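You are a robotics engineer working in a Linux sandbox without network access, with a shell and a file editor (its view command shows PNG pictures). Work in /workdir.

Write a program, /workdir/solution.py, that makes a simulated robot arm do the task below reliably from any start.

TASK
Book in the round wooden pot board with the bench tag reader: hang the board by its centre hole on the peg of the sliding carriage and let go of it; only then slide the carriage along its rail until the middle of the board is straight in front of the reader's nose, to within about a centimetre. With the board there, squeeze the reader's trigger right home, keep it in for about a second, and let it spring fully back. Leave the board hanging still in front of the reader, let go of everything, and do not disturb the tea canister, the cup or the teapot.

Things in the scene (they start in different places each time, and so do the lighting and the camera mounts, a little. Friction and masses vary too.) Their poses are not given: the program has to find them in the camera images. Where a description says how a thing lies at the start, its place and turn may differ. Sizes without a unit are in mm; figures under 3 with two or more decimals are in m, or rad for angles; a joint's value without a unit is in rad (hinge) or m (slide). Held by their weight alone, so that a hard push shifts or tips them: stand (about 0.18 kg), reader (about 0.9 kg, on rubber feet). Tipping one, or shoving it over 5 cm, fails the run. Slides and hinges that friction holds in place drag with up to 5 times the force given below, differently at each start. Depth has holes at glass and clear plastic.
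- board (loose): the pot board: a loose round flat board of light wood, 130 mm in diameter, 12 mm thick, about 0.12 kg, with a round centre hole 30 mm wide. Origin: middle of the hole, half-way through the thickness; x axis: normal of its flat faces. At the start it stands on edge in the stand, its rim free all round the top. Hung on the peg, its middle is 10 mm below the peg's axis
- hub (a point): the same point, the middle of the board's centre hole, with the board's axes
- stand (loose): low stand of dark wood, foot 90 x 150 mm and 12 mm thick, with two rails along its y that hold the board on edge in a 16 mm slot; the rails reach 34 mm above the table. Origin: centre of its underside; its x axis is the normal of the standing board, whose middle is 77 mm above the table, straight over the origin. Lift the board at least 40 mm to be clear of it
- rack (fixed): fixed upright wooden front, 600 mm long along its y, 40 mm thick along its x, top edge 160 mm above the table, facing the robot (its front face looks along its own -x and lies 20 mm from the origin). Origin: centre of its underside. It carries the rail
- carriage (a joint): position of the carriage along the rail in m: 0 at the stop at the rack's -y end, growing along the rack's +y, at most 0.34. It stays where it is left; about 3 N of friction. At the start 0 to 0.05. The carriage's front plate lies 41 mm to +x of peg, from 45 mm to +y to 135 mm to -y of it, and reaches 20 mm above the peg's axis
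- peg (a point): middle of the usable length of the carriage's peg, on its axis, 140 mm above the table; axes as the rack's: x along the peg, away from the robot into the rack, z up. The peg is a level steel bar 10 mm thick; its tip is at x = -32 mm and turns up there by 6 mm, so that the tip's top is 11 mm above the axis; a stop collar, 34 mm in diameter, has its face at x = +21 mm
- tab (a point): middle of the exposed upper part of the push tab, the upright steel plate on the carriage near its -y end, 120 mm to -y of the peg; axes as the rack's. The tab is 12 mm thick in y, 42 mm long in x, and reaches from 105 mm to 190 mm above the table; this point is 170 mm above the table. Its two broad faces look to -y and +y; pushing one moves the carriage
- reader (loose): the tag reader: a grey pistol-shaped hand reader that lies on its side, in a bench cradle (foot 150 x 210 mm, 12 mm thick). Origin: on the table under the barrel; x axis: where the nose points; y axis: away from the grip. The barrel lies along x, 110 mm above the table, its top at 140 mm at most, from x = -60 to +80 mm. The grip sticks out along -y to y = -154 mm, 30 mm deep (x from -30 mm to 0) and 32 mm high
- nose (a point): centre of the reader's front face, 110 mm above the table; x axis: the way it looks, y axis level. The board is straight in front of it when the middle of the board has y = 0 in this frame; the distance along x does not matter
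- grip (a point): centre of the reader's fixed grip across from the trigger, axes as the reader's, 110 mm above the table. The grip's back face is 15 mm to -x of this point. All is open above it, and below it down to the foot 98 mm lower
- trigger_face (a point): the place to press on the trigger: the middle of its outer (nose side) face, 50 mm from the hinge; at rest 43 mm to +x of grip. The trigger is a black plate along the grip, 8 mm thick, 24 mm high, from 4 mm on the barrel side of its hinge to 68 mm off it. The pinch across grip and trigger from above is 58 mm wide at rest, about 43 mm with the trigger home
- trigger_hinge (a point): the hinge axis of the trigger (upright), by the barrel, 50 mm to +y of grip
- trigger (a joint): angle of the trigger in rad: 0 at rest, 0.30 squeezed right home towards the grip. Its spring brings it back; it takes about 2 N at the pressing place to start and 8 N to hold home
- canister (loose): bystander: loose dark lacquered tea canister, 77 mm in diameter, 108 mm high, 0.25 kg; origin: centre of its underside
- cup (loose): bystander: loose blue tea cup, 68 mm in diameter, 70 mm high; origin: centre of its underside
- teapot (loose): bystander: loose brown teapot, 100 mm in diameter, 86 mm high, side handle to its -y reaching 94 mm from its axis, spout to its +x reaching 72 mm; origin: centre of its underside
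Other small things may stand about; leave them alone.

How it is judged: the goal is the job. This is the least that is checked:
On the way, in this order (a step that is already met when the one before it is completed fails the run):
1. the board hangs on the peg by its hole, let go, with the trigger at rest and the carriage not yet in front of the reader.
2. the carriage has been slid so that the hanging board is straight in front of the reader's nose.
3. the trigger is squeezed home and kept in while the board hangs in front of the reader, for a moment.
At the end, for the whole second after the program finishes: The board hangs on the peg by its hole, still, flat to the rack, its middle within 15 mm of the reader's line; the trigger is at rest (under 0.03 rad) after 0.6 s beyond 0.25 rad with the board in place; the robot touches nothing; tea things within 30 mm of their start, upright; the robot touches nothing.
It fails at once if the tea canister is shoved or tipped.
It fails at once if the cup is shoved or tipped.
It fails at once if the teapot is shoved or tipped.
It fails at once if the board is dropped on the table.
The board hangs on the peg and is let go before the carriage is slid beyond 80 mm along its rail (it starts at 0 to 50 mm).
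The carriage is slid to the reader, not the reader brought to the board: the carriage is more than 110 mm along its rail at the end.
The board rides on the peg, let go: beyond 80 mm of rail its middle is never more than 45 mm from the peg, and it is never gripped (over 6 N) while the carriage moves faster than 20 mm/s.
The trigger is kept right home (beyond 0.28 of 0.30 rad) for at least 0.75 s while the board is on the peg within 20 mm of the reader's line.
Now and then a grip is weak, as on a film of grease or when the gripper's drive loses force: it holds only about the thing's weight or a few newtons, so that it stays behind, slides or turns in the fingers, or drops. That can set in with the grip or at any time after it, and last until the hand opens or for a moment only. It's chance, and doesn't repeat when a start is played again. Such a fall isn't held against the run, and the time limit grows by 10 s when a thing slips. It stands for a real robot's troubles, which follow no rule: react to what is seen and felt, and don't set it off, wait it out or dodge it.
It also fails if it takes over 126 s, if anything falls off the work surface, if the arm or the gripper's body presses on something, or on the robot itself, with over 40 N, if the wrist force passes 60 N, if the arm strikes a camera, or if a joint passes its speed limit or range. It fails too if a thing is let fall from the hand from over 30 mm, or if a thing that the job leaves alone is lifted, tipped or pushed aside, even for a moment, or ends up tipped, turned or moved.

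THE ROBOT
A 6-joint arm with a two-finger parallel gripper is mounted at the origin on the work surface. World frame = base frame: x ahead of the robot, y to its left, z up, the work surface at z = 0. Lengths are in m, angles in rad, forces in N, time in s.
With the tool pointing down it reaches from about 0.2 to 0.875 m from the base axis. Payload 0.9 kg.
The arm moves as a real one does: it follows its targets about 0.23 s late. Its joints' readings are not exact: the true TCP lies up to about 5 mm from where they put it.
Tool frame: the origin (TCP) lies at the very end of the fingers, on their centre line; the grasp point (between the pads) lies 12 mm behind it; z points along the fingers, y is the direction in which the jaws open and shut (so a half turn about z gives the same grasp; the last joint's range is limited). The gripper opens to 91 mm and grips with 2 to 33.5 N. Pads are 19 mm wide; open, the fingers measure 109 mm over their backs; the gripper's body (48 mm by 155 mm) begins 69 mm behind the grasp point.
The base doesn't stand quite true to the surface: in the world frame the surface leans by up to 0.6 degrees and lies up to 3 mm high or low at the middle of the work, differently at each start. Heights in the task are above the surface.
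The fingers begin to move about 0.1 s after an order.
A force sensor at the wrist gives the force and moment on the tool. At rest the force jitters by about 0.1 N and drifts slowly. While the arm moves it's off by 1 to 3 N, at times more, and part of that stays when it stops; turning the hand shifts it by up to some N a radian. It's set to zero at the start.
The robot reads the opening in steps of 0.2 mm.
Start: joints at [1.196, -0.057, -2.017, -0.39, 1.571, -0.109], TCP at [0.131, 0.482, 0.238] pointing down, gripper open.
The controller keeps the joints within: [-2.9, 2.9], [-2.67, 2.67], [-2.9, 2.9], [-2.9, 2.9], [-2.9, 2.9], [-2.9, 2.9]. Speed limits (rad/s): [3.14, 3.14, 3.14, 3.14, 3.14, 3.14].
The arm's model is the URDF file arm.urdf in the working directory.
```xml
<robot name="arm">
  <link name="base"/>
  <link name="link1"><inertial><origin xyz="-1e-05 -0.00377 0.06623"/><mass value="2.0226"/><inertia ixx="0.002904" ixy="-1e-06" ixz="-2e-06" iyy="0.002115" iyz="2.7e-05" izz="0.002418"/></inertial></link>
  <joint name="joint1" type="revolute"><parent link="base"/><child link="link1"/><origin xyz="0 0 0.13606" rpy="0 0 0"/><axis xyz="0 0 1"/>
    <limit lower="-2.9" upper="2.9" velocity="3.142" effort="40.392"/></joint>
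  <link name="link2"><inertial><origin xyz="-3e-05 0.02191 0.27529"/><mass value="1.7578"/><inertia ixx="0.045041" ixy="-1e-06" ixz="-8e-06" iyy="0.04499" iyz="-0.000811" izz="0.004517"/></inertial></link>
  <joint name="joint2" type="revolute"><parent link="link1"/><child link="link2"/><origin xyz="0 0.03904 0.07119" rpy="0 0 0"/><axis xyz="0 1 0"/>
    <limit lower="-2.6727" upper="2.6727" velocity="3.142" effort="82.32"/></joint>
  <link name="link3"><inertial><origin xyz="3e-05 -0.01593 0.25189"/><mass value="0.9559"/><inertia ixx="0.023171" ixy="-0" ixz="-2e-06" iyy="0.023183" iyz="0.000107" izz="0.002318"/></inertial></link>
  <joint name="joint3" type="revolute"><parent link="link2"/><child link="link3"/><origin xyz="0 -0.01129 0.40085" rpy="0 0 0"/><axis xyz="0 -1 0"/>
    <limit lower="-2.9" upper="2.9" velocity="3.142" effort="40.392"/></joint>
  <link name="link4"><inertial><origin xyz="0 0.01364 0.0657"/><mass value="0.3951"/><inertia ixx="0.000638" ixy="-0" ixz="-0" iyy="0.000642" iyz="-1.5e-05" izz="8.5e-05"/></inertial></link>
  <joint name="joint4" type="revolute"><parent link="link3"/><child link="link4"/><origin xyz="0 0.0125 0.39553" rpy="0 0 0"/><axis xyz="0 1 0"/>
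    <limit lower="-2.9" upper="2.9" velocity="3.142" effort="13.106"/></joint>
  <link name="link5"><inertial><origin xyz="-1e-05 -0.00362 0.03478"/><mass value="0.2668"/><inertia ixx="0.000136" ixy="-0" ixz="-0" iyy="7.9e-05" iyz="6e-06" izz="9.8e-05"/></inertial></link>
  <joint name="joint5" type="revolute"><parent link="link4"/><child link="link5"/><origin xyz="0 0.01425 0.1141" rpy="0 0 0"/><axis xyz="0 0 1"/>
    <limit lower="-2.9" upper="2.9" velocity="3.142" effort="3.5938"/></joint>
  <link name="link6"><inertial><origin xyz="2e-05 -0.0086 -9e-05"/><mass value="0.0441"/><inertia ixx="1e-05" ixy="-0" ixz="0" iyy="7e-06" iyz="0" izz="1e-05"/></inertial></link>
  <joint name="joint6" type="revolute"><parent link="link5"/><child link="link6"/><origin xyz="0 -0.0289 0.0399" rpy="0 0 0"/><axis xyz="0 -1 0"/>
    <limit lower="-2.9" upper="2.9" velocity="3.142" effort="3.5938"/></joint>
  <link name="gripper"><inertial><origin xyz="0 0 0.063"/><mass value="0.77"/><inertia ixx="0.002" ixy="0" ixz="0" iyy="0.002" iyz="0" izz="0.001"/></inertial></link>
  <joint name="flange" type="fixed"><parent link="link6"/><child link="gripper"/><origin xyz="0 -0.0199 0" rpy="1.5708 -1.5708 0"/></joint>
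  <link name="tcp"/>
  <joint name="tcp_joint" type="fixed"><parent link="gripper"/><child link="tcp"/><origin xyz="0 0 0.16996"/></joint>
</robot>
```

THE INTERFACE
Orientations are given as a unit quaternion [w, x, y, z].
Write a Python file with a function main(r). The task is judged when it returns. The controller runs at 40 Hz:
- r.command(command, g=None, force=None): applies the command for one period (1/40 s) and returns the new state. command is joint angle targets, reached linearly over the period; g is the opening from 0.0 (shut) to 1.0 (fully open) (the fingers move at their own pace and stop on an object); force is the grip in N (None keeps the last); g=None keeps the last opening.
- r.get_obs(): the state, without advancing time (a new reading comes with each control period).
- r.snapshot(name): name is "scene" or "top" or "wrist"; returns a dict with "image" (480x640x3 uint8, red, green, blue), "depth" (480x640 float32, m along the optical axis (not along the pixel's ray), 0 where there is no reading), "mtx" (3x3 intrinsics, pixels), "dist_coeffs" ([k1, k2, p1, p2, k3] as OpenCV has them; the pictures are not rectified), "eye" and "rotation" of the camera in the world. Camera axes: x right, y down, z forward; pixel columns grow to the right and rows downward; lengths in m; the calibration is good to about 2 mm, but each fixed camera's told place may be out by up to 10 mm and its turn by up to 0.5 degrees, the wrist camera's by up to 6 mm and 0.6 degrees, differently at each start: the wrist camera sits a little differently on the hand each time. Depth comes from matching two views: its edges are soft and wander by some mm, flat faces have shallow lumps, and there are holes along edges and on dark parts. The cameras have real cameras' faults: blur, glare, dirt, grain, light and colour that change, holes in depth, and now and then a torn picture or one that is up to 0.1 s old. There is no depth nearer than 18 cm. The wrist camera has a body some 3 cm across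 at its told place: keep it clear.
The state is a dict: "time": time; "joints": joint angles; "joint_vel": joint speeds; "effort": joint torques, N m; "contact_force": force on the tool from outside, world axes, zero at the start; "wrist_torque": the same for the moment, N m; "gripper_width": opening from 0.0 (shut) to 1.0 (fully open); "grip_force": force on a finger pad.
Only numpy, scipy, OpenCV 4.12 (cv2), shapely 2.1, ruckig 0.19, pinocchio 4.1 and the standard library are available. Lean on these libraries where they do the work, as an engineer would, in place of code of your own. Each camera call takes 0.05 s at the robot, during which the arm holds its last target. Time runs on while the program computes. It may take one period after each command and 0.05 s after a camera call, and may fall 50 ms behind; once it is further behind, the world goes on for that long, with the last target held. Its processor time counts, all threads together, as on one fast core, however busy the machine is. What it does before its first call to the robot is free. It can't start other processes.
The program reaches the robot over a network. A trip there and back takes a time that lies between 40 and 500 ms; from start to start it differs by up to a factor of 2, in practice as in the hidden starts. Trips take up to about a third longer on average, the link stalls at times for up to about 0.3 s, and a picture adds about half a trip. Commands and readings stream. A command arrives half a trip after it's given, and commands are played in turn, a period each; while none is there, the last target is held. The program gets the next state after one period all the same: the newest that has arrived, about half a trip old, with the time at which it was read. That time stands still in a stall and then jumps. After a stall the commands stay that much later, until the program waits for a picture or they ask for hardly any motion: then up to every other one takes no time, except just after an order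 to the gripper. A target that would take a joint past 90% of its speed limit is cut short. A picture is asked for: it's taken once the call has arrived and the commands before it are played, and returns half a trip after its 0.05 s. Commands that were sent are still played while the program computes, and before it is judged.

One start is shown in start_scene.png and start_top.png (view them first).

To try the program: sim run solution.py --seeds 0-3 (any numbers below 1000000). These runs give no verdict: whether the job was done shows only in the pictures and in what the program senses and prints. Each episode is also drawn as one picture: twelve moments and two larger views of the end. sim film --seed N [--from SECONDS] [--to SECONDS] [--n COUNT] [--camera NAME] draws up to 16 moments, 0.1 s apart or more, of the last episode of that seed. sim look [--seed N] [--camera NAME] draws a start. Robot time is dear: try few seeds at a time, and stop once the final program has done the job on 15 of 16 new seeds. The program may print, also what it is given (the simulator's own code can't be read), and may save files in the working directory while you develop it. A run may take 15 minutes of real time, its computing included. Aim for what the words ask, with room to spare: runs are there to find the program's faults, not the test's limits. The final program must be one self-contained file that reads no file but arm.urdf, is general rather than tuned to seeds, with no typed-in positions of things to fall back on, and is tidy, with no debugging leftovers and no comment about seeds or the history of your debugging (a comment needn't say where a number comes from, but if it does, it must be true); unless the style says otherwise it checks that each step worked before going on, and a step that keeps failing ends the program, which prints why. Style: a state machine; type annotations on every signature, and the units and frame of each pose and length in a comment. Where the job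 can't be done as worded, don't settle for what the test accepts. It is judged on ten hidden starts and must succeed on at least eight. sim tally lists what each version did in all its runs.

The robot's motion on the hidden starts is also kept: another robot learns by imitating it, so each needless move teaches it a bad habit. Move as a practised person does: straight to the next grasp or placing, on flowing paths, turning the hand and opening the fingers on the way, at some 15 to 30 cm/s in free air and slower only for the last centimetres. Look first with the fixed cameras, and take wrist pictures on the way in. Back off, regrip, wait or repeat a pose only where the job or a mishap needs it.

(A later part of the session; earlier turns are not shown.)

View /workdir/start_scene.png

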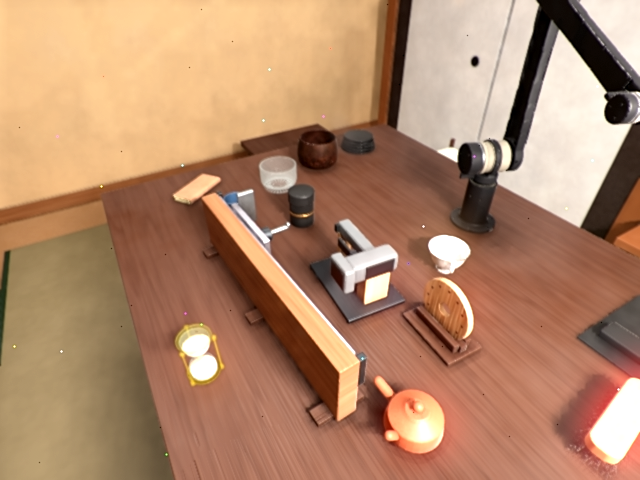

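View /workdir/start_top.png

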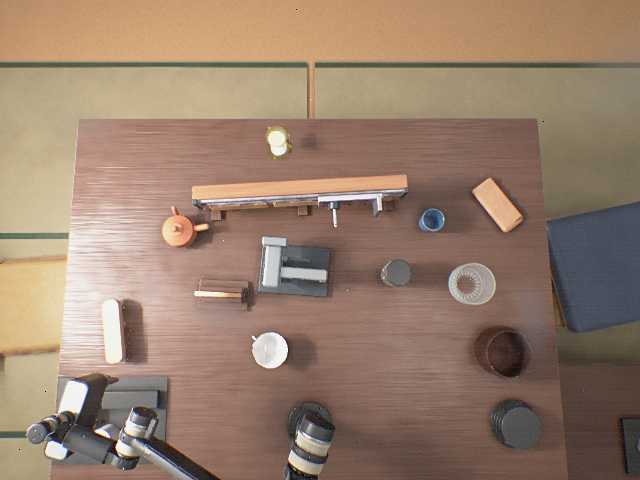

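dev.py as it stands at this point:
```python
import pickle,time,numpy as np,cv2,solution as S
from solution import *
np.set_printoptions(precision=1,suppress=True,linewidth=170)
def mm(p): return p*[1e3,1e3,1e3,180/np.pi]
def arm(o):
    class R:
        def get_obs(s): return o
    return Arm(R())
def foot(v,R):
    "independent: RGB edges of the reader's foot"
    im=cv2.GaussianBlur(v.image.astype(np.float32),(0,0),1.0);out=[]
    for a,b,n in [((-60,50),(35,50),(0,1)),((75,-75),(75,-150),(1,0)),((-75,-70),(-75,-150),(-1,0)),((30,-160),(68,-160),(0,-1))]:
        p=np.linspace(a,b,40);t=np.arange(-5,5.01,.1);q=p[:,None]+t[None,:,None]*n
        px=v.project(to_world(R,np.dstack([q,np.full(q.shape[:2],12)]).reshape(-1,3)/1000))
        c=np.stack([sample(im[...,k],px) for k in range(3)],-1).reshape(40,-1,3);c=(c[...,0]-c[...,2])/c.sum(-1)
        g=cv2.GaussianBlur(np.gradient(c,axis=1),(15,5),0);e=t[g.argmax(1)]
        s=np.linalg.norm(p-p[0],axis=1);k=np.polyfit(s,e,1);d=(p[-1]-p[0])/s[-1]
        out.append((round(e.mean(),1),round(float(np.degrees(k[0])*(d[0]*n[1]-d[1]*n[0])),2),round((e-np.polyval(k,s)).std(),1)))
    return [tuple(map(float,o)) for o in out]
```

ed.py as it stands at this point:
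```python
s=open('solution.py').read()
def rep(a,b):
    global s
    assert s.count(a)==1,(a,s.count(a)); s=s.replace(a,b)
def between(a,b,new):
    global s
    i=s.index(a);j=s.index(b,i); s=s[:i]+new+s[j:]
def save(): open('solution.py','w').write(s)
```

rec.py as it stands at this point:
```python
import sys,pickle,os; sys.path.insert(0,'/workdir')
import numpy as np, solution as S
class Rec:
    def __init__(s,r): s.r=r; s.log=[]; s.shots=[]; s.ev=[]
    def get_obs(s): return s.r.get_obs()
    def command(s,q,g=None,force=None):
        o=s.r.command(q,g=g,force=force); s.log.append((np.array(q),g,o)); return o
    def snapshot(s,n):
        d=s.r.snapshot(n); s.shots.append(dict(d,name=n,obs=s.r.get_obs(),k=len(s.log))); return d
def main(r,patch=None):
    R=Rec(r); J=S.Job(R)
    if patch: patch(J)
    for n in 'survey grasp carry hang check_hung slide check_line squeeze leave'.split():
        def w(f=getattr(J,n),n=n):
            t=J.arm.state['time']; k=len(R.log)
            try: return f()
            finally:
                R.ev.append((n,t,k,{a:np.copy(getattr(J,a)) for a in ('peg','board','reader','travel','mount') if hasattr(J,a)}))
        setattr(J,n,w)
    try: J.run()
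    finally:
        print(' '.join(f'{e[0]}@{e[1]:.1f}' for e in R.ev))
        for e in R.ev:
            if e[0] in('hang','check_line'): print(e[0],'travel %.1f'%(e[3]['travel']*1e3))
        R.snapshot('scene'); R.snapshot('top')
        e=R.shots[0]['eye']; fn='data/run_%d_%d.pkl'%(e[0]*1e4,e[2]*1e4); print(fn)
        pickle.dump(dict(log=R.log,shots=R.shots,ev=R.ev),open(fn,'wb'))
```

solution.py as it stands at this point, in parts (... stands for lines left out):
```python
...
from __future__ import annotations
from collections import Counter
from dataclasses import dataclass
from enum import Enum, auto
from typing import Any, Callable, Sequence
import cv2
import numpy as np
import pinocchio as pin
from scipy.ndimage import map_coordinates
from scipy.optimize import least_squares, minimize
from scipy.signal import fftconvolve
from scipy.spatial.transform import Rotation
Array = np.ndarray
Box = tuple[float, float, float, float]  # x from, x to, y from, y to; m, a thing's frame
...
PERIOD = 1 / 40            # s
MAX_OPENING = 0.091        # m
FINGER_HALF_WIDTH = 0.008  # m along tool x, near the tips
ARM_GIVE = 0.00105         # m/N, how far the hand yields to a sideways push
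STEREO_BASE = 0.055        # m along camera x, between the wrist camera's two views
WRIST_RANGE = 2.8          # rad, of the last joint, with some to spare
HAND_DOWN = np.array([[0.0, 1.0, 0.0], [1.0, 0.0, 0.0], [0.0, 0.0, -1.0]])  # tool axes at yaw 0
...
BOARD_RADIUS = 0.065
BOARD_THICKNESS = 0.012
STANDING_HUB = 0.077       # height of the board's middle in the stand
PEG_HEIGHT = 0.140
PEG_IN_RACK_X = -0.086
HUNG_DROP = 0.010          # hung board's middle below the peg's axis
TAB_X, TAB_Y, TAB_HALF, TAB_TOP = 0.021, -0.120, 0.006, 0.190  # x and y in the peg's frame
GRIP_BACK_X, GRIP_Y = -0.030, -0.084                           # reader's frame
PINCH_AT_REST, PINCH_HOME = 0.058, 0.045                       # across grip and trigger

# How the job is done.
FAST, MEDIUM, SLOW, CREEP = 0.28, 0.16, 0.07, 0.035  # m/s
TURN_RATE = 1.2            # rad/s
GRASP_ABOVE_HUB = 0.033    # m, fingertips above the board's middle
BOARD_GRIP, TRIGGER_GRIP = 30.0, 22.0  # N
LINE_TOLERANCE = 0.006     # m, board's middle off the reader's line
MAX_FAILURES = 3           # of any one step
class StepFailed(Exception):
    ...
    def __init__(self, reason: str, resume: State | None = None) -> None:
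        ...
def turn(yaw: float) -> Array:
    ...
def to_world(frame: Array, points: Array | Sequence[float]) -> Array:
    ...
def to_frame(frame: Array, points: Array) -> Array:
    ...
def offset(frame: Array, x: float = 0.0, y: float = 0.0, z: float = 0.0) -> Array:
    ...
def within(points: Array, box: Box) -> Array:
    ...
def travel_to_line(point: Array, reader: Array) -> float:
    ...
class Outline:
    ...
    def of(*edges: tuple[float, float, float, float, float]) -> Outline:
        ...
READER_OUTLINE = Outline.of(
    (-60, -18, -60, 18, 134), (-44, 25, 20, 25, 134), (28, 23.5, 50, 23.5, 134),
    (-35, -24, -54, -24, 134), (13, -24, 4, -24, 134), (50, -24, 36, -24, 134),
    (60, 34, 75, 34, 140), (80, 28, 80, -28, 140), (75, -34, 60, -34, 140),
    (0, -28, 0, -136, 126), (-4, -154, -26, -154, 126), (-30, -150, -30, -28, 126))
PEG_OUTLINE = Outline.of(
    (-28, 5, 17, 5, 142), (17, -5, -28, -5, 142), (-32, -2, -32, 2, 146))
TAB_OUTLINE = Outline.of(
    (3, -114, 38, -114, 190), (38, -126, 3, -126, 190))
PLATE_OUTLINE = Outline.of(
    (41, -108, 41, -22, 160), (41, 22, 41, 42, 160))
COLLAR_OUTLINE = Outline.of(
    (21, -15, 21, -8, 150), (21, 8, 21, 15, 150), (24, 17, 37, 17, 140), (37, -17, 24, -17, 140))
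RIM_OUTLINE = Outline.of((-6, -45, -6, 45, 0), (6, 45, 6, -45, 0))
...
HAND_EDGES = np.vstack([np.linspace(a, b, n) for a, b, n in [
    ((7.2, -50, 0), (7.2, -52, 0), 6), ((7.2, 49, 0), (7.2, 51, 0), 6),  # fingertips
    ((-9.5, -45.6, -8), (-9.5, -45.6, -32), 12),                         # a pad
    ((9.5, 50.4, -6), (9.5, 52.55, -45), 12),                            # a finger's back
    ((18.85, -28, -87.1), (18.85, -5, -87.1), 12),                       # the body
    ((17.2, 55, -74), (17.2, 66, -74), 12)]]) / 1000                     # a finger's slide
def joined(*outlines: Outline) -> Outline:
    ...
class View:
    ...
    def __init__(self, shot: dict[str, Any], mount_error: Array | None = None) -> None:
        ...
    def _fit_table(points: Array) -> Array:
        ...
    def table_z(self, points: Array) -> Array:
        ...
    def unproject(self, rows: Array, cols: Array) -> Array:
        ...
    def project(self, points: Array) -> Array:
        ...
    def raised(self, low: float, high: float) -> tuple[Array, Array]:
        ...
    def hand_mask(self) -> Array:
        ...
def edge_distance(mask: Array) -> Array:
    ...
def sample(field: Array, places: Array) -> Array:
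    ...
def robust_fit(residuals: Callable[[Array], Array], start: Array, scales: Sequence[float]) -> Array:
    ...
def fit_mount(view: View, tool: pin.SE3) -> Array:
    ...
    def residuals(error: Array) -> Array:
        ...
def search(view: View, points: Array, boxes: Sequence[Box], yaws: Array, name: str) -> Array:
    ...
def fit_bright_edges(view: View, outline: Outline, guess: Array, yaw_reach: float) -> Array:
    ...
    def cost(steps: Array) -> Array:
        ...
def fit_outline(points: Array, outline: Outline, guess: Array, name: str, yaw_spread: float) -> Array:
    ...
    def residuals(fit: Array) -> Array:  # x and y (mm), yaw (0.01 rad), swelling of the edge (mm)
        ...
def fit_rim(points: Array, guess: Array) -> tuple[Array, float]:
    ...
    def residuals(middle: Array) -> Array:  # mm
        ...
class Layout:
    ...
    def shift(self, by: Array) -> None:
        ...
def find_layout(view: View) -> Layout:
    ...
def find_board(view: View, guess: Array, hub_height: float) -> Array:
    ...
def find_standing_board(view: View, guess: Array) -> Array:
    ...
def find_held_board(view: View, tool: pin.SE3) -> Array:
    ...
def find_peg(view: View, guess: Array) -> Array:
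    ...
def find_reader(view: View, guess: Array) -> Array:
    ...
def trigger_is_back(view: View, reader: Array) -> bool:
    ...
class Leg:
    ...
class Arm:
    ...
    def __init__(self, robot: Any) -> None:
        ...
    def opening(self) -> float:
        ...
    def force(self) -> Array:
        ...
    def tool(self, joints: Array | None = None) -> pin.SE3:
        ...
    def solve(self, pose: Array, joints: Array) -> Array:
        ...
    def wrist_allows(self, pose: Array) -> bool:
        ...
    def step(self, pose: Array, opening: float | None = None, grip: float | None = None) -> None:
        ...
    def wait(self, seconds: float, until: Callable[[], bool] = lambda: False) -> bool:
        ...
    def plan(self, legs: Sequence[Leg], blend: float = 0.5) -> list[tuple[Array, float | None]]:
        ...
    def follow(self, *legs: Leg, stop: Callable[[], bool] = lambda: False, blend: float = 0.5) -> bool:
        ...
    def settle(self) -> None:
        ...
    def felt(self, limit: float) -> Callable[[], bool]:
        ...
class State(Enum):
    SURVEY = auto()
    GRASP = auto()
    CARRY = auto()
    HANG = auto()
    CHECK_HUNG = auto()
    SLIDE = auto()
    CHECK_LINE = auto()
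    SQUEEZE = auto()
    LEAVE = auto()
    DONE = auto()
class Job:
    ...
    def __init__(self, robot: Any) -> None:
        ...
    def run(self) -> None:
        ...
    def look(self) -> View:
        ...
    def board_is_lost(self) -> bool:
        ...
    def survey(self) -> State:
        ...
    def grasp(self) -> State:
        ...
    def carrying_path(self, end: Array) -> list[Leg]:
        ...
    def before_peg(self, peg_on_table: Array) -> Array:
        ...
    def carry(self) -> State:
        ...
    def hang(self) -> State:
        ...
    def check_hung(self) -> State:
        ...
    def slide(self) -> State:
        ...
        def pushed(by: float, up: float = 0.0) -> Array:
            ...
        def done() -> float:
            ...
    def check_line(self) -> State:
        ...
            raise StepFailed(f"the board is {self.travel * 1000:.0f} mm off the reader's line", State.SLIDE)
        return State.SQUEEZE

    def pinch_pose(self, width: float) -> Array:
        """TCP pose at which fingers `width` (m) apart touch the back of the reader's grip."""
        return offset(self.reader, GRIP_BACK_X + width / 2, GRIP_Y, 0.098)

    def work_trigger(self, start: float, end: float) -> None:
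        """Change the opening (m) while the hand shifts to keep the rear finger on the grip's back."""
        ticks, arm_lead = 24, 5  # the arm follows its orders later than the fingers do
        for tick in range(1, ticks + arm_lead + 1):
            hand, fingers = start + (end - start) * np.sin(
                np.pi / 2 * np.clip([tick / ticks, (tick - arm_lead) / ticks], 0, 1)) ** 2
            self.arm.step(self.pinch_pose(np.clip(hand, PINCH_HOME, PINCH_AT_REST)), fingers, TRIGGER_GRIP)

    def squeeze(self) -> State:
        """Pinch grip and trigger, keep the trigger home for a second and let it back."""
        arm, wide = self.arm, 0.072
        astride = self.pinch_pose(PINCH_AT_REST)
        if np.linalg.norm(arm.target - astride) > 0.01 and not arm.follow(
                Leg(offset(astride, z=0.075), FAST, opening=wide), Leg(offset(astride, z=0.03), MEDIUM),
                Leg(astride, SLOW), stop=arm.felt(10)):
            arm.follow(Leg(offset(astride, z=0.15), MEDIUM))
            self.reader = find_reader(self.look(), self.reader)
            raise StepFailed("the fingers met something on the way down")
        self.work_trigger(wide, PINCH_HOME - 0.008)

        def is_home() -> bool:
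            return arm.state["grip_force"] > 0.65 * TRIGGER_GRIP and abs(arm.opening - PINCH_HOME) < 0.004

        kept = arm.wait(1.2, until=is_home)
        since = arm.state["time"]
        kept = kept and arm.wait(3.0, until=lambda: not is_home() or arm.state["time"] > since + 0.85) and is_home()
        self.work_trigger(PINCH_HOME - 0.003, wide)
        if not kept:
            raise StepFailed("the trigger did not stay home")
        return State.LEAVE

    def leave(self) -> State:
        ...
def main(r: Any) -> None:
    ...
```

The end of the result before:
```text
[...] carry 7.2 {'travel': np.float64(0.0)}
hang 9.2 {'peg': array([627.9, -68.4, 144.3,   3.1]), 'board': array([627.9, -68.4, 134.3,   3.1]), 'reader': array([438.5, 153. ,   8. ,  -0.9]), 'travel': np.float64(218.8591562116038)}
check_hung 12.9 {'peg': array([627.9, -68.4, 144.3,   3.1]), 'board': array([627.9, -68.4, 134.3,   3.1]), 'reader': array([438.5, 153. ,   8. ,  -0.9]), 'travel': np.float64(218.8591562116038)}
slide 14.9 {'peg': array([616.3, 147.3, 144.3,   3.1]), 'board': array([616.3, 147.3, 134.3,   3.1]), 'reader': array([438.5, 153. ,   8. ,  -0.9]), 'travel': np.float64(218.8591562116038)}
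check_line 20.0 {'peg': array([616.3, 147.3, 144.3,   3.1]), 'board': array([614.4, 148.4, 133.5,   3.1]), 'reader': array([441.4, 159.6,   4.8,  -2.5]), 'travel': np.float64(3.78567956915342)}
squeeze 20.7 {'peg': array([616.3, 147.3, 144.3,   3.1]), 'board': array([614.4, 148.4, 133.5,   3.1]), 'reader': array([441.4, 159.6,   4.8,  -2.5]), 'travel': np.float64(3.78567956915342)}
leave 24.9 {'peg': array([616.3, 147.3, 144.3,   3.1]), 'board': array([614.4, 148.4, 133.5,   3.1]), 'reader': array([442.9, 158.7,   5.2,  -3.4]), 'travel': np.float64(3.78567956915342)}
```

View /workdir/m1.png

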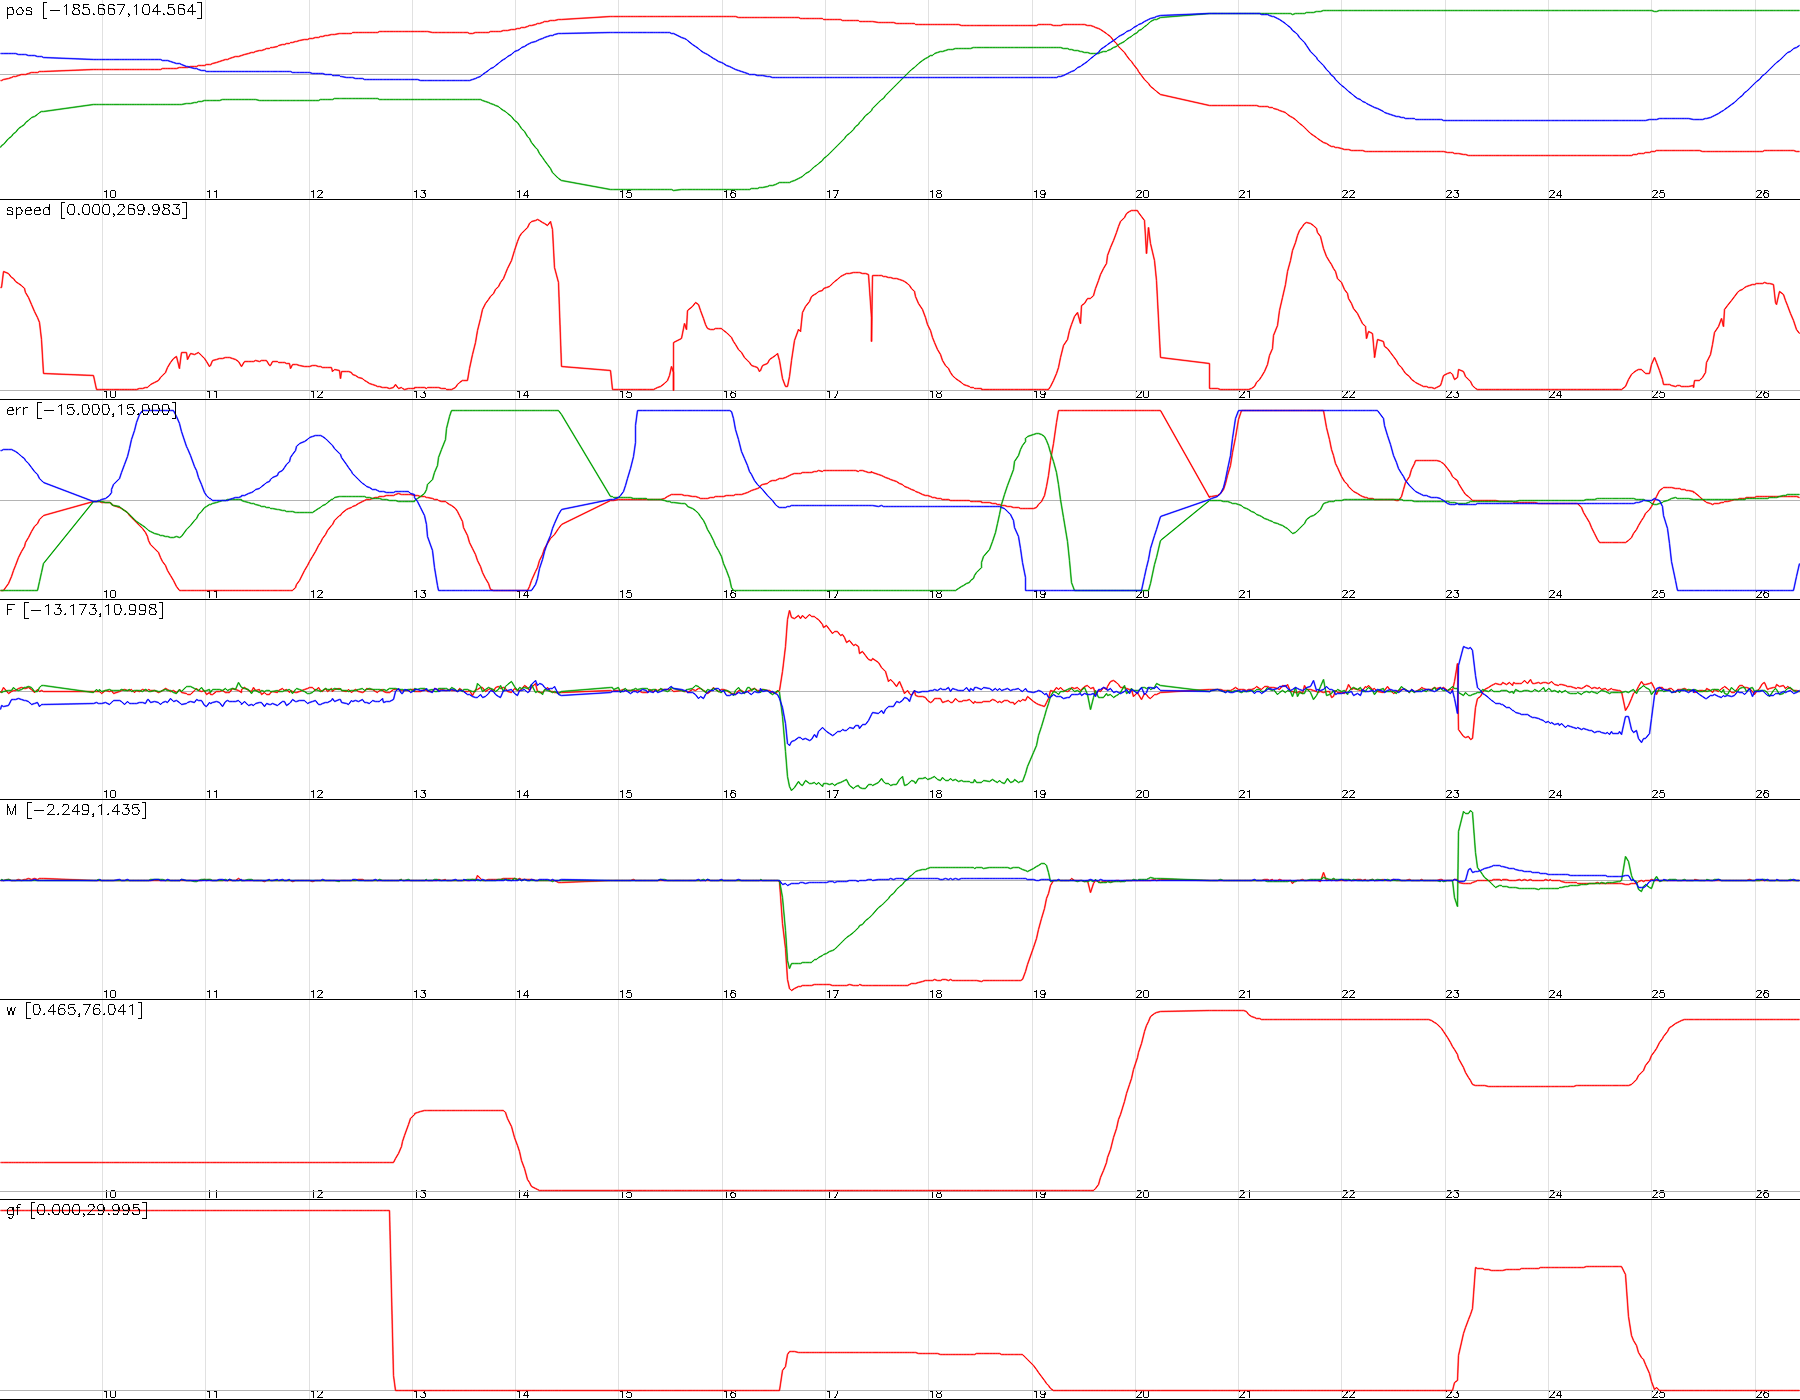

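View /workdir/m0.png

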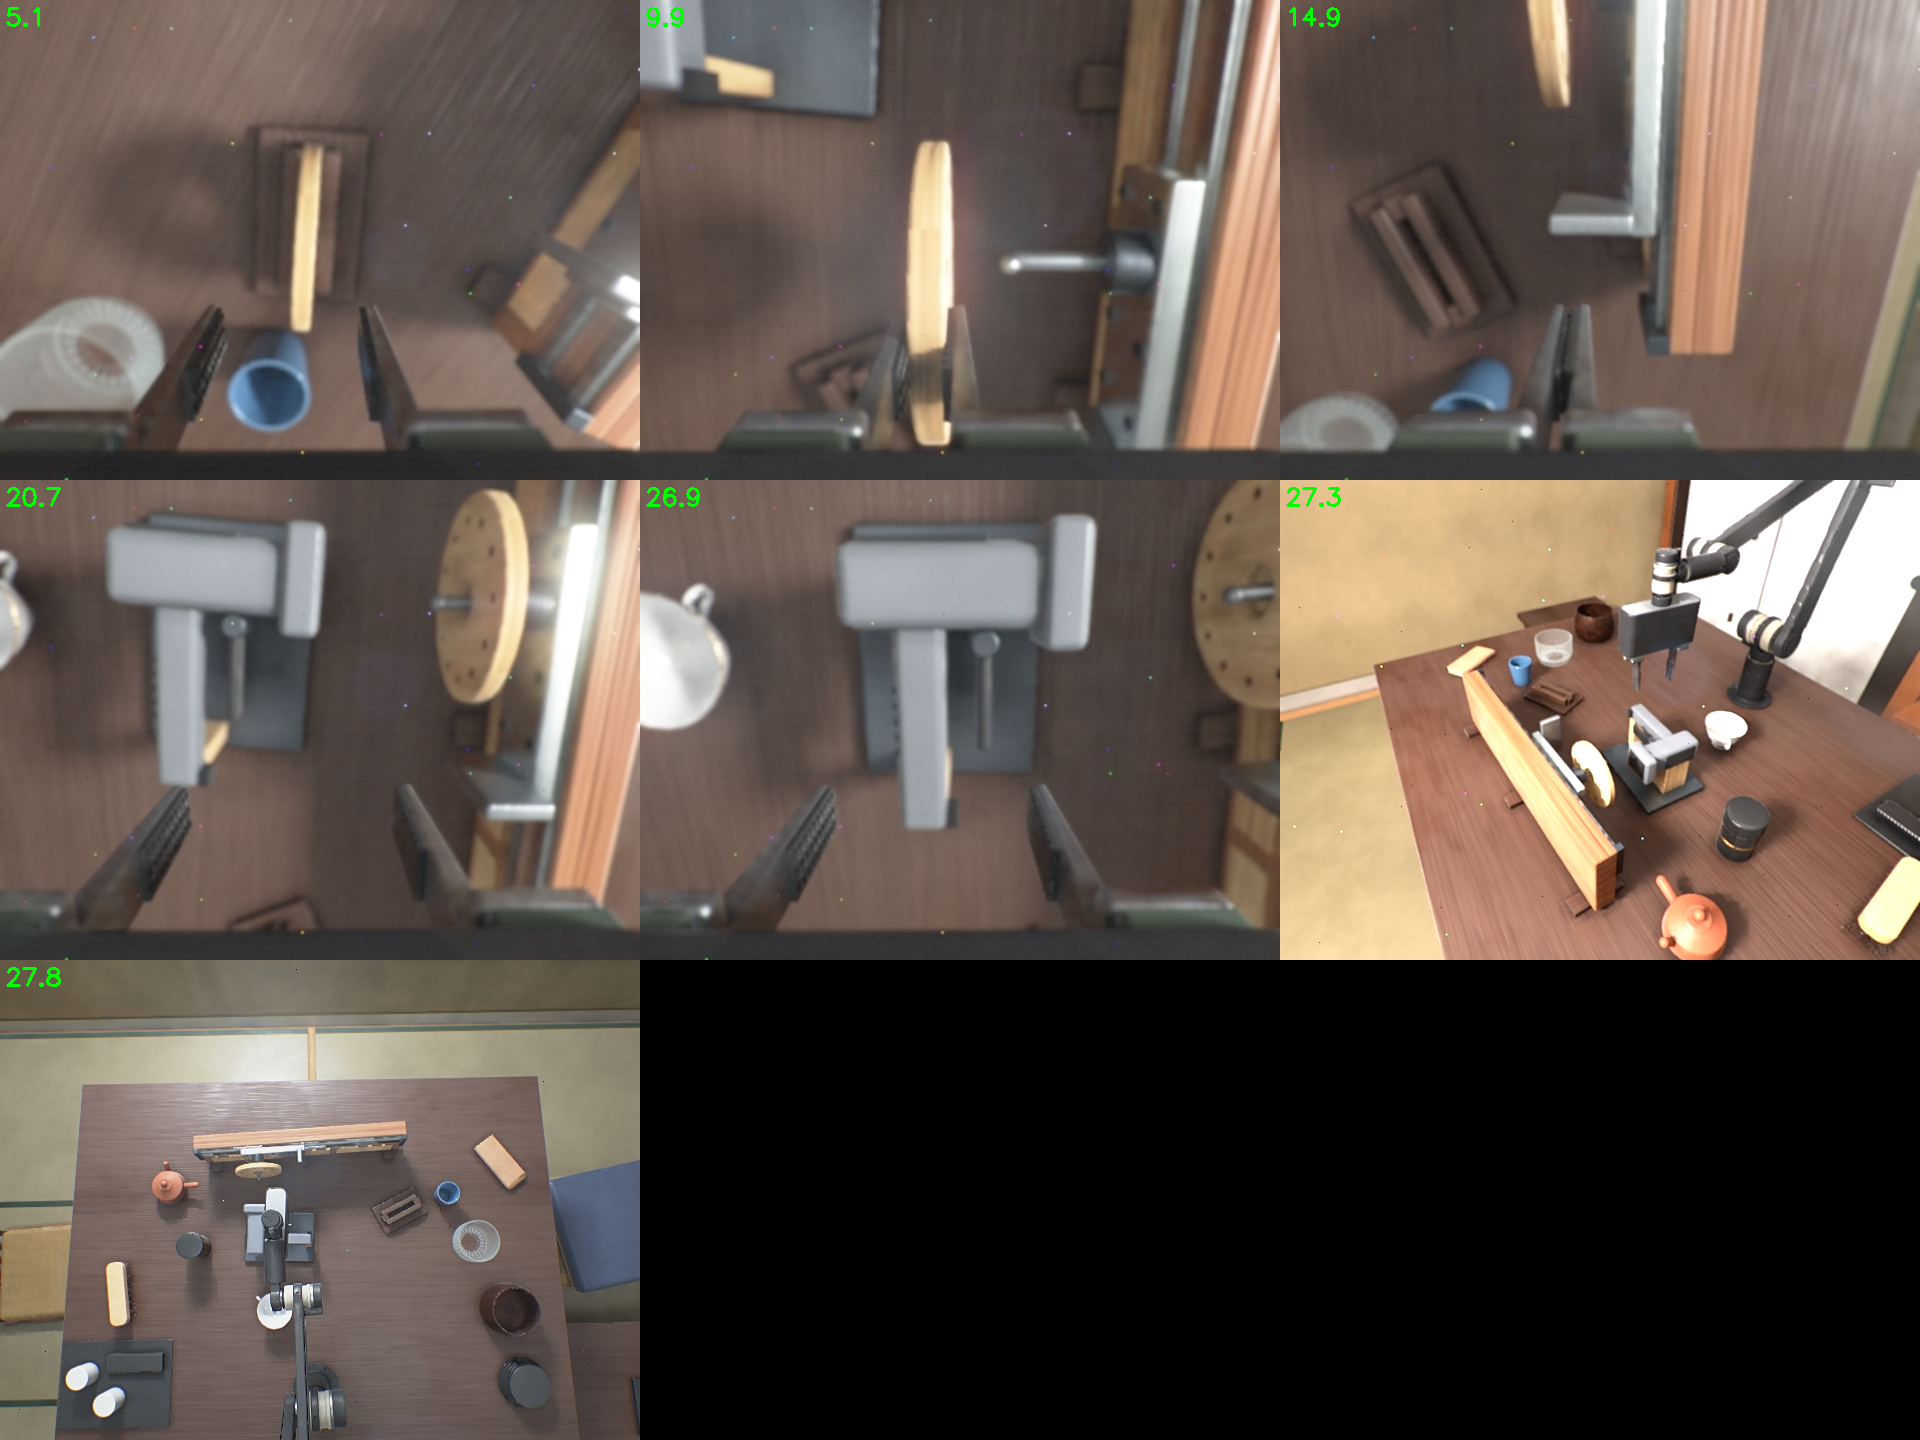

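```bash
cd /workdir; cat > t9.py <<'E'
from dev import *
import sys
for f in sys.argv[1:]:
  D=pickle.load(open(f,'rb'));A=arm(D['log'][0][2]);e=[e for e in D['ev'] if e[0]=='squeeze'][0];R=e[3]['reader'];last=None
  for i,(q,g,o) in enumerate(D['log'][e[2]+55:e[2]+190]):
    if i%2: continue
    p=to_frame(R,A.tool(np.array(o['joints'])).translation)*1e3;w=o['gripper_width']*91
    print('%.2f'%o['time'],to_frame(R,A.tool(q).translation)*1e3,g and round(g*91,1),p,'w %.1f rear %.1f'%(w,p[0]-w/2),o['contact_force'],round(o['grip_force'],1))
  M=e[3]['mount']
  for s in D['shots'][-4:-2]:
    v=View(s,M);r=find_reader(v,R);print(mm(r),foot(v,R))
E
python3 t9.py data/run_3425_12693.pkl;python3 t9.py data/run_3546_12527.pkl | awk 'NR>12&&NR<36||NR>67'
```

```text
22.09 [ -1.  -84.   99.6] None [  0.7 -83.9 140.5] w 72.1 rear -35.3 [0.4 0.5 0. ] 0.0
22.15 [ -1.  -84.   98.6] None [  0.  -83.9 133.5] w 72.1 rear -36.0 [ 0.3  0.4 -0.2] 0.0
22.20 [ -1.  -84.   98.2] None [ -0.4 -83.9 128.2] w 72.1 rear -36.4 [0.2 0.  0.3] 0.0
22.24 [ -1. -84.  98.] None [ -0.6 -83.9 124.2] w 72.1 rear -36.7 [0.6 0.4 0.1] 0.0
22.29 [ -1. -84.  98.] None [ -0.8 -83.9 119.8] w 72.1 rear -36.8 [0.4 0.2 0.2] 0.0
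22.32 [ -1. -84.  98.] 72.0 [ -0.8 -83.9 117.8] w 72.1 rear -36.9 [ 0.5 -0.4  0. ] 0.0
22.40 [ -1. -84.  98.] 72.0 [ -0.9 -83.9 111.5] w 72.1 rear -36.9 [-0.1  0.5  0. ] 0.0
22.44 [ -1. -84.  98.] 71.9 [ -0.9 -83.9 108.8] w 72.1 rear -37.0 [0.7 0.1 0.2] 0.0
22.50 [ -1. -84.  98.] 70.7 [ -1.  -83.9 105.5] w 72.1 rear -37.0 [-0.2  0.1  0.2] 0.0
22.55 [ -1. -84.  98.] 68.4 [ -1.  -83.9 103.3] w 72.1 rear -37.1 [ 0.2  0.2 -0.1] 0.0
22.59 [ -2.8 -84.   98. ] 65.2 [ -1.  -83.9 101.9] w 72.1 rear -37.1 [0.4 0.5 0.4] 0.0
22.65 [ -5. -84.  98.] 61.2 [ -1.  -83.9 100.4] w 72.1 rear -37.1 [-0.1 -0.1  0. ] 0.0
22.70 [ -7.1 -84.   98. ] 56.8 [ -1.  -83.9  99.6] w 72.1 rear -37.0 [ 0.  -0.1  0.1] 0.0
22.75 [ -7.5 -84.   98. ] 52.2 [ -1.  -83.9  99.1] w 72.1 rear -37.0 [0.3 0.1 0.1] 0.0
22.79 [ -7.5 -84.   98. ] 47.8 [ -1.  -83.9  98.8] w 72.1 rear -37.0 [0.4 0.2 0.2] 0.0
22.84 [ -7.5 -84.   98. ] 43.8 [ -0.9 -83.9  98.6] w 71.9 rear -36.9 [0.3 0.3 0.4] 0.0
22.89 [ -7.5 -84.   98. ] 40.6 [ -0.9 -83.9  98.4] w 70.9 rear -36.4 [0.5 0.6 0.1] 0.0
22.95 [ -7.5 -84.   98. ] 38.3 [ -1.1 -83.9  98.3] w 68.8 rear -35.5 [0.6 0.5 0.6] 0.0
22.98 [ -7.5 -84.   98. ] 37.1 [ -1.4 -84.   98. ] w 67.2 rear -35.0 [0.6 0.2 0.5] 0.0
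23.05 [ -7.5 -84.   98. ] None [ -2.9 -84.2  97.3] w 62.6 rear -34.2 [ 0.3  0.5 -0.3] 0.0
23.09 [ -7.5 -84.   98. ] None [ -3.9 -84.3  97.3] w 59.3 rear -33.6 [ 1.5  0.5 -0.9] 1.2
23.13 [ -7.5 -84.   98. ] None [ -4.7 -84.5  97.3] w 55.8 rear -32.6 [-5.1 -0.   3.5] 5.8
23.20 [ -7.5 -84.   98. ] None [ -6.6 -84.5  97.3] w 50.0 rear -31.6 [-6.1 -0.1  5.9] 10.5
23.24 [ -7.5 -84.   98. ] None [ -7.2 -84.3  97.3] w 46.5 rear -30.5 [-6.5 -0.5  5.9] 12.7
23.29 [ -7.5 -84.   98. ] None [ -7.6 -84.2  97.3] w 44.2 rear -29.7 [-2.1 -0.1  2.2] 20.4
23.34 [ -7.5 -84.   98. ] None [ -7.6 -84.2  97.4] w 44.2 rear -29.7 [-0.6 -0.   0.2] 20.2
23.38 [ -7.5 -84.   98. ] None [ -7.6 -84.2  97.3] w 44.2 rear -29.7 [ 0.4  0.1 -0.3] 20.1
23.45 [ -7.5 -84.   98. ] None [ -7.6 -84.2  97.4] w 44.0 rear -29.6 [ 0.8  0.3 -1.2] 20.0
23.48 [ -7.5 -84.   98. ] None [ -7.6 -84.2  97.4] w 44.0 rear -29.6 [ 1.1  0.1 -1.5] 19.9
23.54 [ -7.5 -84.   98. ] None [ -7.7 -84.2  97.4] w 44.0 rear -29.7 [ 1.   0.2 -1.7] 20.0
23.59 [ -7.5 -84.   98. ] None [ -7.8 -84.2  97.4] w 44.0 rear -29.7 [ 1.   0.2 -2. ] 20.0
23.65 [ -7.5 -84.   98. ] None [ -7.8 -84.2  97.4] w 44.0 rear -29.8 [ 0.9  0.1 -2.5] 20.1
23.68 [ -7.5 -84.   98. ] None [ -7.8 -84.2  97.4] w 44.0 rear -29.8 [ 1.1  0.4 -2.8] 20.1
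23.74 [ -7.5 -84.   98. ] None [ -7.9 -84.2  97.4] w 44.0 rear -29.9 [ 1.2  0.1 -3.1] 20.2
23.79 [ -7.5 -84.   98. ] None [ -7.9 -84.2  97.4] w 44.0 rear -29.9 [ 1.2  0.2 -3.1] 20.2
23.84 [ -7.5 -84.   98. ] None [ -8.  -84.2  97.4] w 44.0 rear -29.9 [ 1.2  0.  -3.5] 20.3
23.90 [ -7.5 -84.   98. ] None [ -8.  -84.2  97.4] w 44.0 rear -30.0 [ 1.3  0.  -3.6] 20.3
23.95 [ -7.5 -84.   98. ] None [ -8.  -84.2  97.4] w 44.0 rear -30.0 [ 1.3  0.5 -3.8] 20.3
24.00 [ -7.5 -84.   98. ] None [ -8.  -84.2  97.4] w 44.0 rear -30.0 [ 1.1  0.5 -3.9] 20.4
24.03 [ -7.5 -84.   98. ] None [ -8.  -84.1  97.4] w 44.0 rear -30.0 [ 1.4  0.1 -4.2] 20.4
24.10 [ -7.5 -84.   98. ] None [ -8.1 -84.1  97.4] w 44.0 rear -30.0 [ 0.8 -0.1 -4.2] 20.4
24.12 [ -7.5 -84.   98. ] None [ -8.1 -84.1  97.4] w 44.0 rear -30.0 [ 1.  -0.1 -4.3] 20.4
24.18 [ -7.5 -84.   98. ] 42.0 [ -8.1 -84.1  97.4] w 44.0 rear -30.1 [ 0.7 -0.  -4.6] 20.5
24.24 [ -7.5 -84.   98. ] 42.0 [ -8.1 -84.1  97.4] w 44.0 rear -30.1 [ 0.5 -0.3 -4.7] 20.5
24.28 [ -7.5 -84.   98. ] 42.0 [ -8.1 -84.1  97.4] w 44.2 rear -30.2 [ 0.5 -0.1 -4.7] 20.5
24.34 [ -6.1 -84.   98. ] 42.5 [ -8.1 -84.1  97.4] w 44.2 rear -30.2 [ 0.6 -0.1 -5. ] 20.5
24.40 [ -4.4 -84.   98. ] 44.0 [ -8.1 -84.1  97.4] w 44.2 rear -30.2 [ 0.7 -0.  -5.2] 20.5
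24.44 [ -2.5 -84.   98. ] 46.4 [ -8.1 -84.1  97.4] w 44.2 rear -30.2 [ 0.5 -0.1 -5.4] 20.5
24.49 [ -1. -84.  98.] 49.5 [ -8.1 -84.1  97.4] w 44.2 rear -30.2 [ 0.6  0.1 -5.3] 20.5
24.55 [ -1. -84.  98.] 53.1 [ -8.1 -84.1  97.4] w 44.2 rear -30.2 [ 0.5  0.1 -5.6] 20.5
24.59 [ -1. -84.  98.] 57.0 [ -8.1 -84.1  97.4] w 44.2 rear -30.2 [ 0.3 -0.2 -5.8] 20.5
24.62 [ -1. -84.  98.] 60.9 [ -8.1 -84.1  97.4] w 44.2 rear -30.2 [ 0.3 -0.  -5.6] 20.6
24.68 [ -1. -84.  98.] 64.5 [ -8.1 -84.1  97.4] w 44.2 rear -30.2 [ 0.2 -0.  -5.3] 20.5
24.75 [ -1. -84.  98.] 67.6 [ -8.  -84.1  97.4] w 44.2 rear -30.1 [-2.4  0.1 -3.3] 19.2
24.80 [ -1. -84.  98.] 70.0 [ -7.3 -84.   97.4] w 44.9 rear -29.7 [-0.8  0.2 -5.1] 9.0
24.85 [ -1. -84.  98.] 71.5 [ -5.9 -84.1  97.5] w 47.0 rear -29.4 [ 0.2 -0.2 -5.2] 7.5
24.90 [ -1. -84.  98.] 72.0 [ -4.4 -84.1  97.8] w 49.8 rear -29.3 [ 1.4  0.6 -6.8] 5.3
24.94 [ -1.  -84.   98.1] None [ -3.3 -84.1  98. ] w 52.6 rear -29.6 [ 1.   0.6 -6.3] 4.3
25.00 [ -1.  -84.   98.4] None [ -2.  -84.7  98.3] w 56.7 rear -30.3 [ 1.2 -0.3 -3.6] 1.4
25.04 [ -1.  -84.   99.5] None [ -0.4 -84.6  99.6] w 59.8 rear -30.2 [-0.3  0.1  0.4] 0.4
25.10 [ -1.  -84.  101.7] None [  0.9 -84.3 100.6] w 64.2 rear -31.2 [0.5 0.2 0.3] 0.0
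25.15 [ -1.  -84.  105.4] None [  1.1 -83.9 100.6] w 67.2 rear -32.5 [0.3 0.2 0.2] 0.0
25.19 [ -1.  -84.  110.6] None [  1.  -83.6 100.4] w 69.3 rear -33.7 [ 0.5 -0.  -0. ] 0.0
25.25 [ -1.  -84.  117.1] None [  0.9 -83.6 100.1] w 70.9 rear -34.6 [0.3 0.2 0.1] 0.0
25.29 [ -1.  -84.  124.6] None [  0.8 -83.7  99.9] w 71.6 rear -35.1 [0.4 0.3 0.2] 0.0
25.33 [ -1.  -84.  132.5] None [  0.6 -83.7  99.8] w 71.9 rear -35.3 [0.4 0.2 0.1] 0.0
25.40 [ -1.  -84.  140.7] None [  0.3 -83.8  99.5] w 71.9 rear -35.6 [0.2 0.2 0.3] 0.0
25.42 [ -1.  -84.  148.8] None [  0.2 -83.8  99.4] w 71.9 rear -35.7 [-0.1  0.3  0.2] 0.0
[441.6 159.9   4.9  -2.6] [(-1.5, 0.58, 0.2), (1.1, 0.79, 0.2), (0.3, 0.15, 0.3), (0.0, 0.22, 0.3)]
[442.9 158.7   5.2  -3.4] [(-2.4, 0.38, 0.1), (0.9, -0.13, 0.4), (0.4, -0.11, 0.3), (0.9, -0.8, 0.2)]
21.94 [ -7.5 -84.   98. ] 50.0 [ -0.9 -83.9  98.7] w 72.1 rear -37.0 [-0.4  0.3  0.3] 0.0
21.98 [ -7.5 -84.   98. ] 45.8 [ -0.9 -84.   98.6] w 71.9 rear -36.9 [-0.5  0.2  0.3] 0.0
22.02 [ -7.5 -84.   98. ] 42.1 [ -0.9 -84.   98.4] w 71.4 rear -36.6 [-0.3  0.2  0.2] 0.0
22.09 [ -7.5 -84.   98. ] 39.3 [ -1.1 -84.   98.3] w 68.8 rear -35.5 [-0.3  0.2  0.5] 0.0
22.12 [ -7.5 -84.   98. ] 37.6 [ -1.3 -84.   98.1] w 67.7 rear -35.1 [-0.1 -0.1  0.4] 0.0
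22.18 [ -7.5 -84.   98. ] 37.0 [ -2.4 -84.   97.4] w 64.4 rear -34.6 [-0.4  0.1  0. ] 0.0
22.24 [ -7.5 -84.   98. ] None [ -3.7 -84.1  97.4] w 59.3 rear -33.3 [ 2.9 -0.  -2.4] 1.7
22.28 [ -7.5 -84.   98. ] None [ -4.5 -84.3  97.3] w 55.8 rear -32.4 [ 3.   0.  -1.8] 3.3
22.33 [ -7.5 -84.   98. ] None [ -6.3 -84.5  97.2] w 51.4 rear -32.0 [-6.4  1.2  5.7] 9.3
22.38 [ -7.5 -84.   98. ] None [ -7.3 -84.5  97.2] w 47.2 rear -30.9 [-6.8  0.8  5.3] 11.6
22.44 [ -7.5 -84.   98. ] None [ -7.8 -84.6  97.3] w 44.0 rear -29.8 [-3.9  0.2  2.4] 20.7
22.48 [ -7.5 -84.   98. ] None [ -7.9 -84.6  97.3] w 44.0 rear -29.9 [-2.1 -0.2  1.2] 20.6
22.54 [ -7.5 -84.   98. ] None [ -7.9 -84.6  97.3] w 44.0 rear -29.9 [-1.5 -0.3  0.4] 20.6
22.58 [ -7.5 -84.   98. ] None [ -7.9 -84.6  97.3] w 44.0 rear -29.9 [-1.4  0.1  0.1] 20.5
22.63 [ -7.5 -84.   98. ] None [ -7.9 -84.6  97.3] w 44.0 rear -29.9 [-1.3 -0.4 -0.4] 20.5
22.69 [ -7.5 -84.   98. ] None [ -7.9 -84.6  97.3] w 44.0 rear -29.9 [-1.1 -0.5 -0.6] 20.4
22.73 [ -7.5 -84.   98. ] None [ -7.9 -84.6  97.3] w 44.0 rear -29.9 [-1.1 -0.2 -0.9] 20.4
22.79 [ -7.5 -84.   98. ] None [ -7.9 -84.6  97.3] w 44.0 rear -29.9 [-0.7 -0.5 -1.5] 20.3
22.82 [ -7.5 -84.   98. ] None [ -7.9 -84.6  97.3] w 44.0 rear -29.9 [-0.4 -0.3 -1.9] 20.3
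22.89 [ -7.5 -84.   98. ] None [ -7.9 -84.6  97.4] w 44.0 rear -29.9 [-0.2 -0.5 -1.9] 20.2
22.94 [ -7.5 -84.   98. ] None [ -7.9 -84.6  97.4] w 44.0 rear -29.9 [-0.1 -0.5 -2.3] 20.2
22.98 [ -7.5 -84.   98. ] None [ -7.9 -84.6  97.4] w 44.0 rear -29.9 [-0.3 -0.3 -2.4] 20.2
23.04 [ -7.5 -84.   98. ] None [ -8.  -84.5  97.4] w 44.0 rear -29.9 [-0.  -0.5 -2.7] 20.3
24.68 [ -1. -84. 165.] None [  0.2 -83.1  99.2] w 71.9 rear -35.7 [-0.5  0.4  0.2] 0.0
[468.5  98.6   7.7   2.6] [(1.3, 1.07, 0.1), (1.8, 0.81, 0.3), (-1.3, 1.05, 0.1), (-0.3, 1.49, 0.4)]
[469.1  98.2   7.7   1.8] [(0.5, 0.48, 0.2), (2.1, 0.27, 1.2), (-1.1, 0.66, 0.1), (-0.1, -1.02, 0.4)]
```

```bash
cd /workdir; python3 - <<'E'
from ed import *
rep("0.058, 0.045 ","0.058, 0.044 ")
between("    def work_trigger(","    def squeeze(",'''    def work_trigger(self, times: Sequence[float], openings: Sequence[float]) -> None:
        """Take the fingers through `openings` (m) while the hand shifts to keep the rear one on the grip's back."""
        lag = 0.16  # s, by which the arm follows its orders later than the fingers do
        for now in np.arange(0.0, times[-1] + lag + PERIOD, PERIOD):
            hand, fingers = np.interp([now, now - lag], times, openings)
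            self.arm.step(self.pinch_pose(np.clip(hand, PINCH_HOME, PINCH_AT_REST)), fingers, TRIGGER_GRIP)

''')
rep("self.work_trigger(wide, PINCH_HOME - 0.008)","self.work_trigger([0.0, 0.15, 0.7, 0.8], [wide, PINCH_AT_REST + 0.002, PINCH_HOME, PINCH_HOME - 0.008])")
rep("self.work_trigger(PINCH_HOME - 0.003, wide)","self.work_trigger([0.0, 0.4, 0.5], [PINCH_HOME, PINCH_AT_REST, wide])")
rep("since + 0.85","since + 0.7")
save()
E
sim run rec.py --seeds 2-7
```

```text
seed 2: ran (27.65 s, 0.28 s of it while the program computed)
  peaks (forces smoothed over 0.04 s; joint_speed as a share of its limit): {'wrist_N': 7.37, 'joint_speed': 0.23}
  printed:
    The board is -4.1 mm off the reader's line.
    Booked in after 25.4 s.
    survey@0.0 grasp@0.0 carry@5.5 hang@8.4 check_hung@12.1 slide@14.0 check_line@18.5 squeeze@19.2 leave@23.5
    hang travel 158.3
    check_line travel -3.0
    data/run_3446_12769.pkl
seed 3: ran (30.02 s, 0.2 s of it while the program computed)
  peaks (forces smoothed over 0.04 s; joint_speed as a share of its limit): {'wrist_N': 16.3, 'joint_speed': 0.28}
  printed:
    The board is -0.8 mm off the reader's line.
    Booked in after 27.5 s.
    survey@0.0 grasp@0.0 carry@5.9 hang@8.8 check_hung@12.7 slide@14.8 check_line@20.2 squeeze@21.0 leave@25.4
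    hang travel 134.1
    check_line travel -0.5
    data/run_3468_12738.pkl
seed 4: ran (32.96 s, 0.26 s of it while the program computed)
  peaks (forces smoothed over 0.04 s; joint_speed as a share of its limit): {'wrist_N': 13.84, 'joint_speed': 0.3}
  printed:
    8.1 s, CARRY: the board slipped out of the fingers
    The board is -3.0 mm off the reader's line.
    Booked in after 30.9 s.
    survey@0.0 grasp@0.0 carry@7.1 grasp@8.1 carry@11.5 hang@13.7 check_hung@17.2 slide@19.1 check_line@24.0 squeeze@24.6 leave@28.9
    hang travel 213.1
    check_line travel -0.0
    data/run_3413_12737.pkl
seed 5: ran (29.1 s, 0.16 s of it while the program computed)
  peaks (forces smoothed over 0.04 s; joint_speed as a share of its limit): {'wrist_N': 16.09, 'joint_speed': 0.31}
  printed:
    The board is -4.1 mm off the reader's line.
    Booked in after 26.7 s.
    survey@0.0 grasp@0.0 carry@5.2 hang@8.4 check_hung@12.2 slide@14.2 check_line@19.7 squeeze@20.4 leave@24.7
    hang travel 131.2
    check_line travel -1.3
    data/run_3442_12577.pkl
seed 6: ran (27.85 s, 0.09 s of it while the program computed)
  peaks (forces smoothed over 0.04 s; joint_speed as a share of its limit): {'wrist_N': 15.68, 'joint_speed': 0.44}
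  printed:
    The board is 1.7 mm off the reader's line.
    Booked in after 25.6 s.
    survey@0.0 grasp@0.0 carry@5.2 hang@8.2 check_hung@11.9 slide@13.8 check_line@18.6 squeeze@19.3 leave@23.7
    hang travel 181.1
    check_line travel 1.2
    data/run_3784_12671.pkl
seed 7: ran (30.43 s, 0.23 s of it while the program computed)
  peaks (forces smoothed over 0.04 s; joint_speed as a share of its limit): {'wrist_N': 17.22, 'joint_speed': 0.28}
  printed:
    The board is -1.5 mm off the reader's line.
    Booked in after 28.1 s.
    survey@0.0 grasp@0.0 carry@7.5 hang@10.2 check_hung@14.1 slide@16.1 check_line@21.2 squeeze@21.9 leave@26.1
    hang travel 230.1
    check_line travel -1.8
    data/run_3219_12534.pkl
seed 2 drawn, picture: /workdir/pics/film_22_2.png
seed 3 drawn, picture: /workdir/pics/film_22_3.png
seed 4 drawn, picture: /workdir/pics/film_22_4.png
seed 5 drawn, picture: /workdir/pics/film_22_5.png
seed 6 drawn, picture: /workdir/pics/film_22_6.png
seed 7 drawn, picture: /workdir/pics/film_22_7.png
6 run
```

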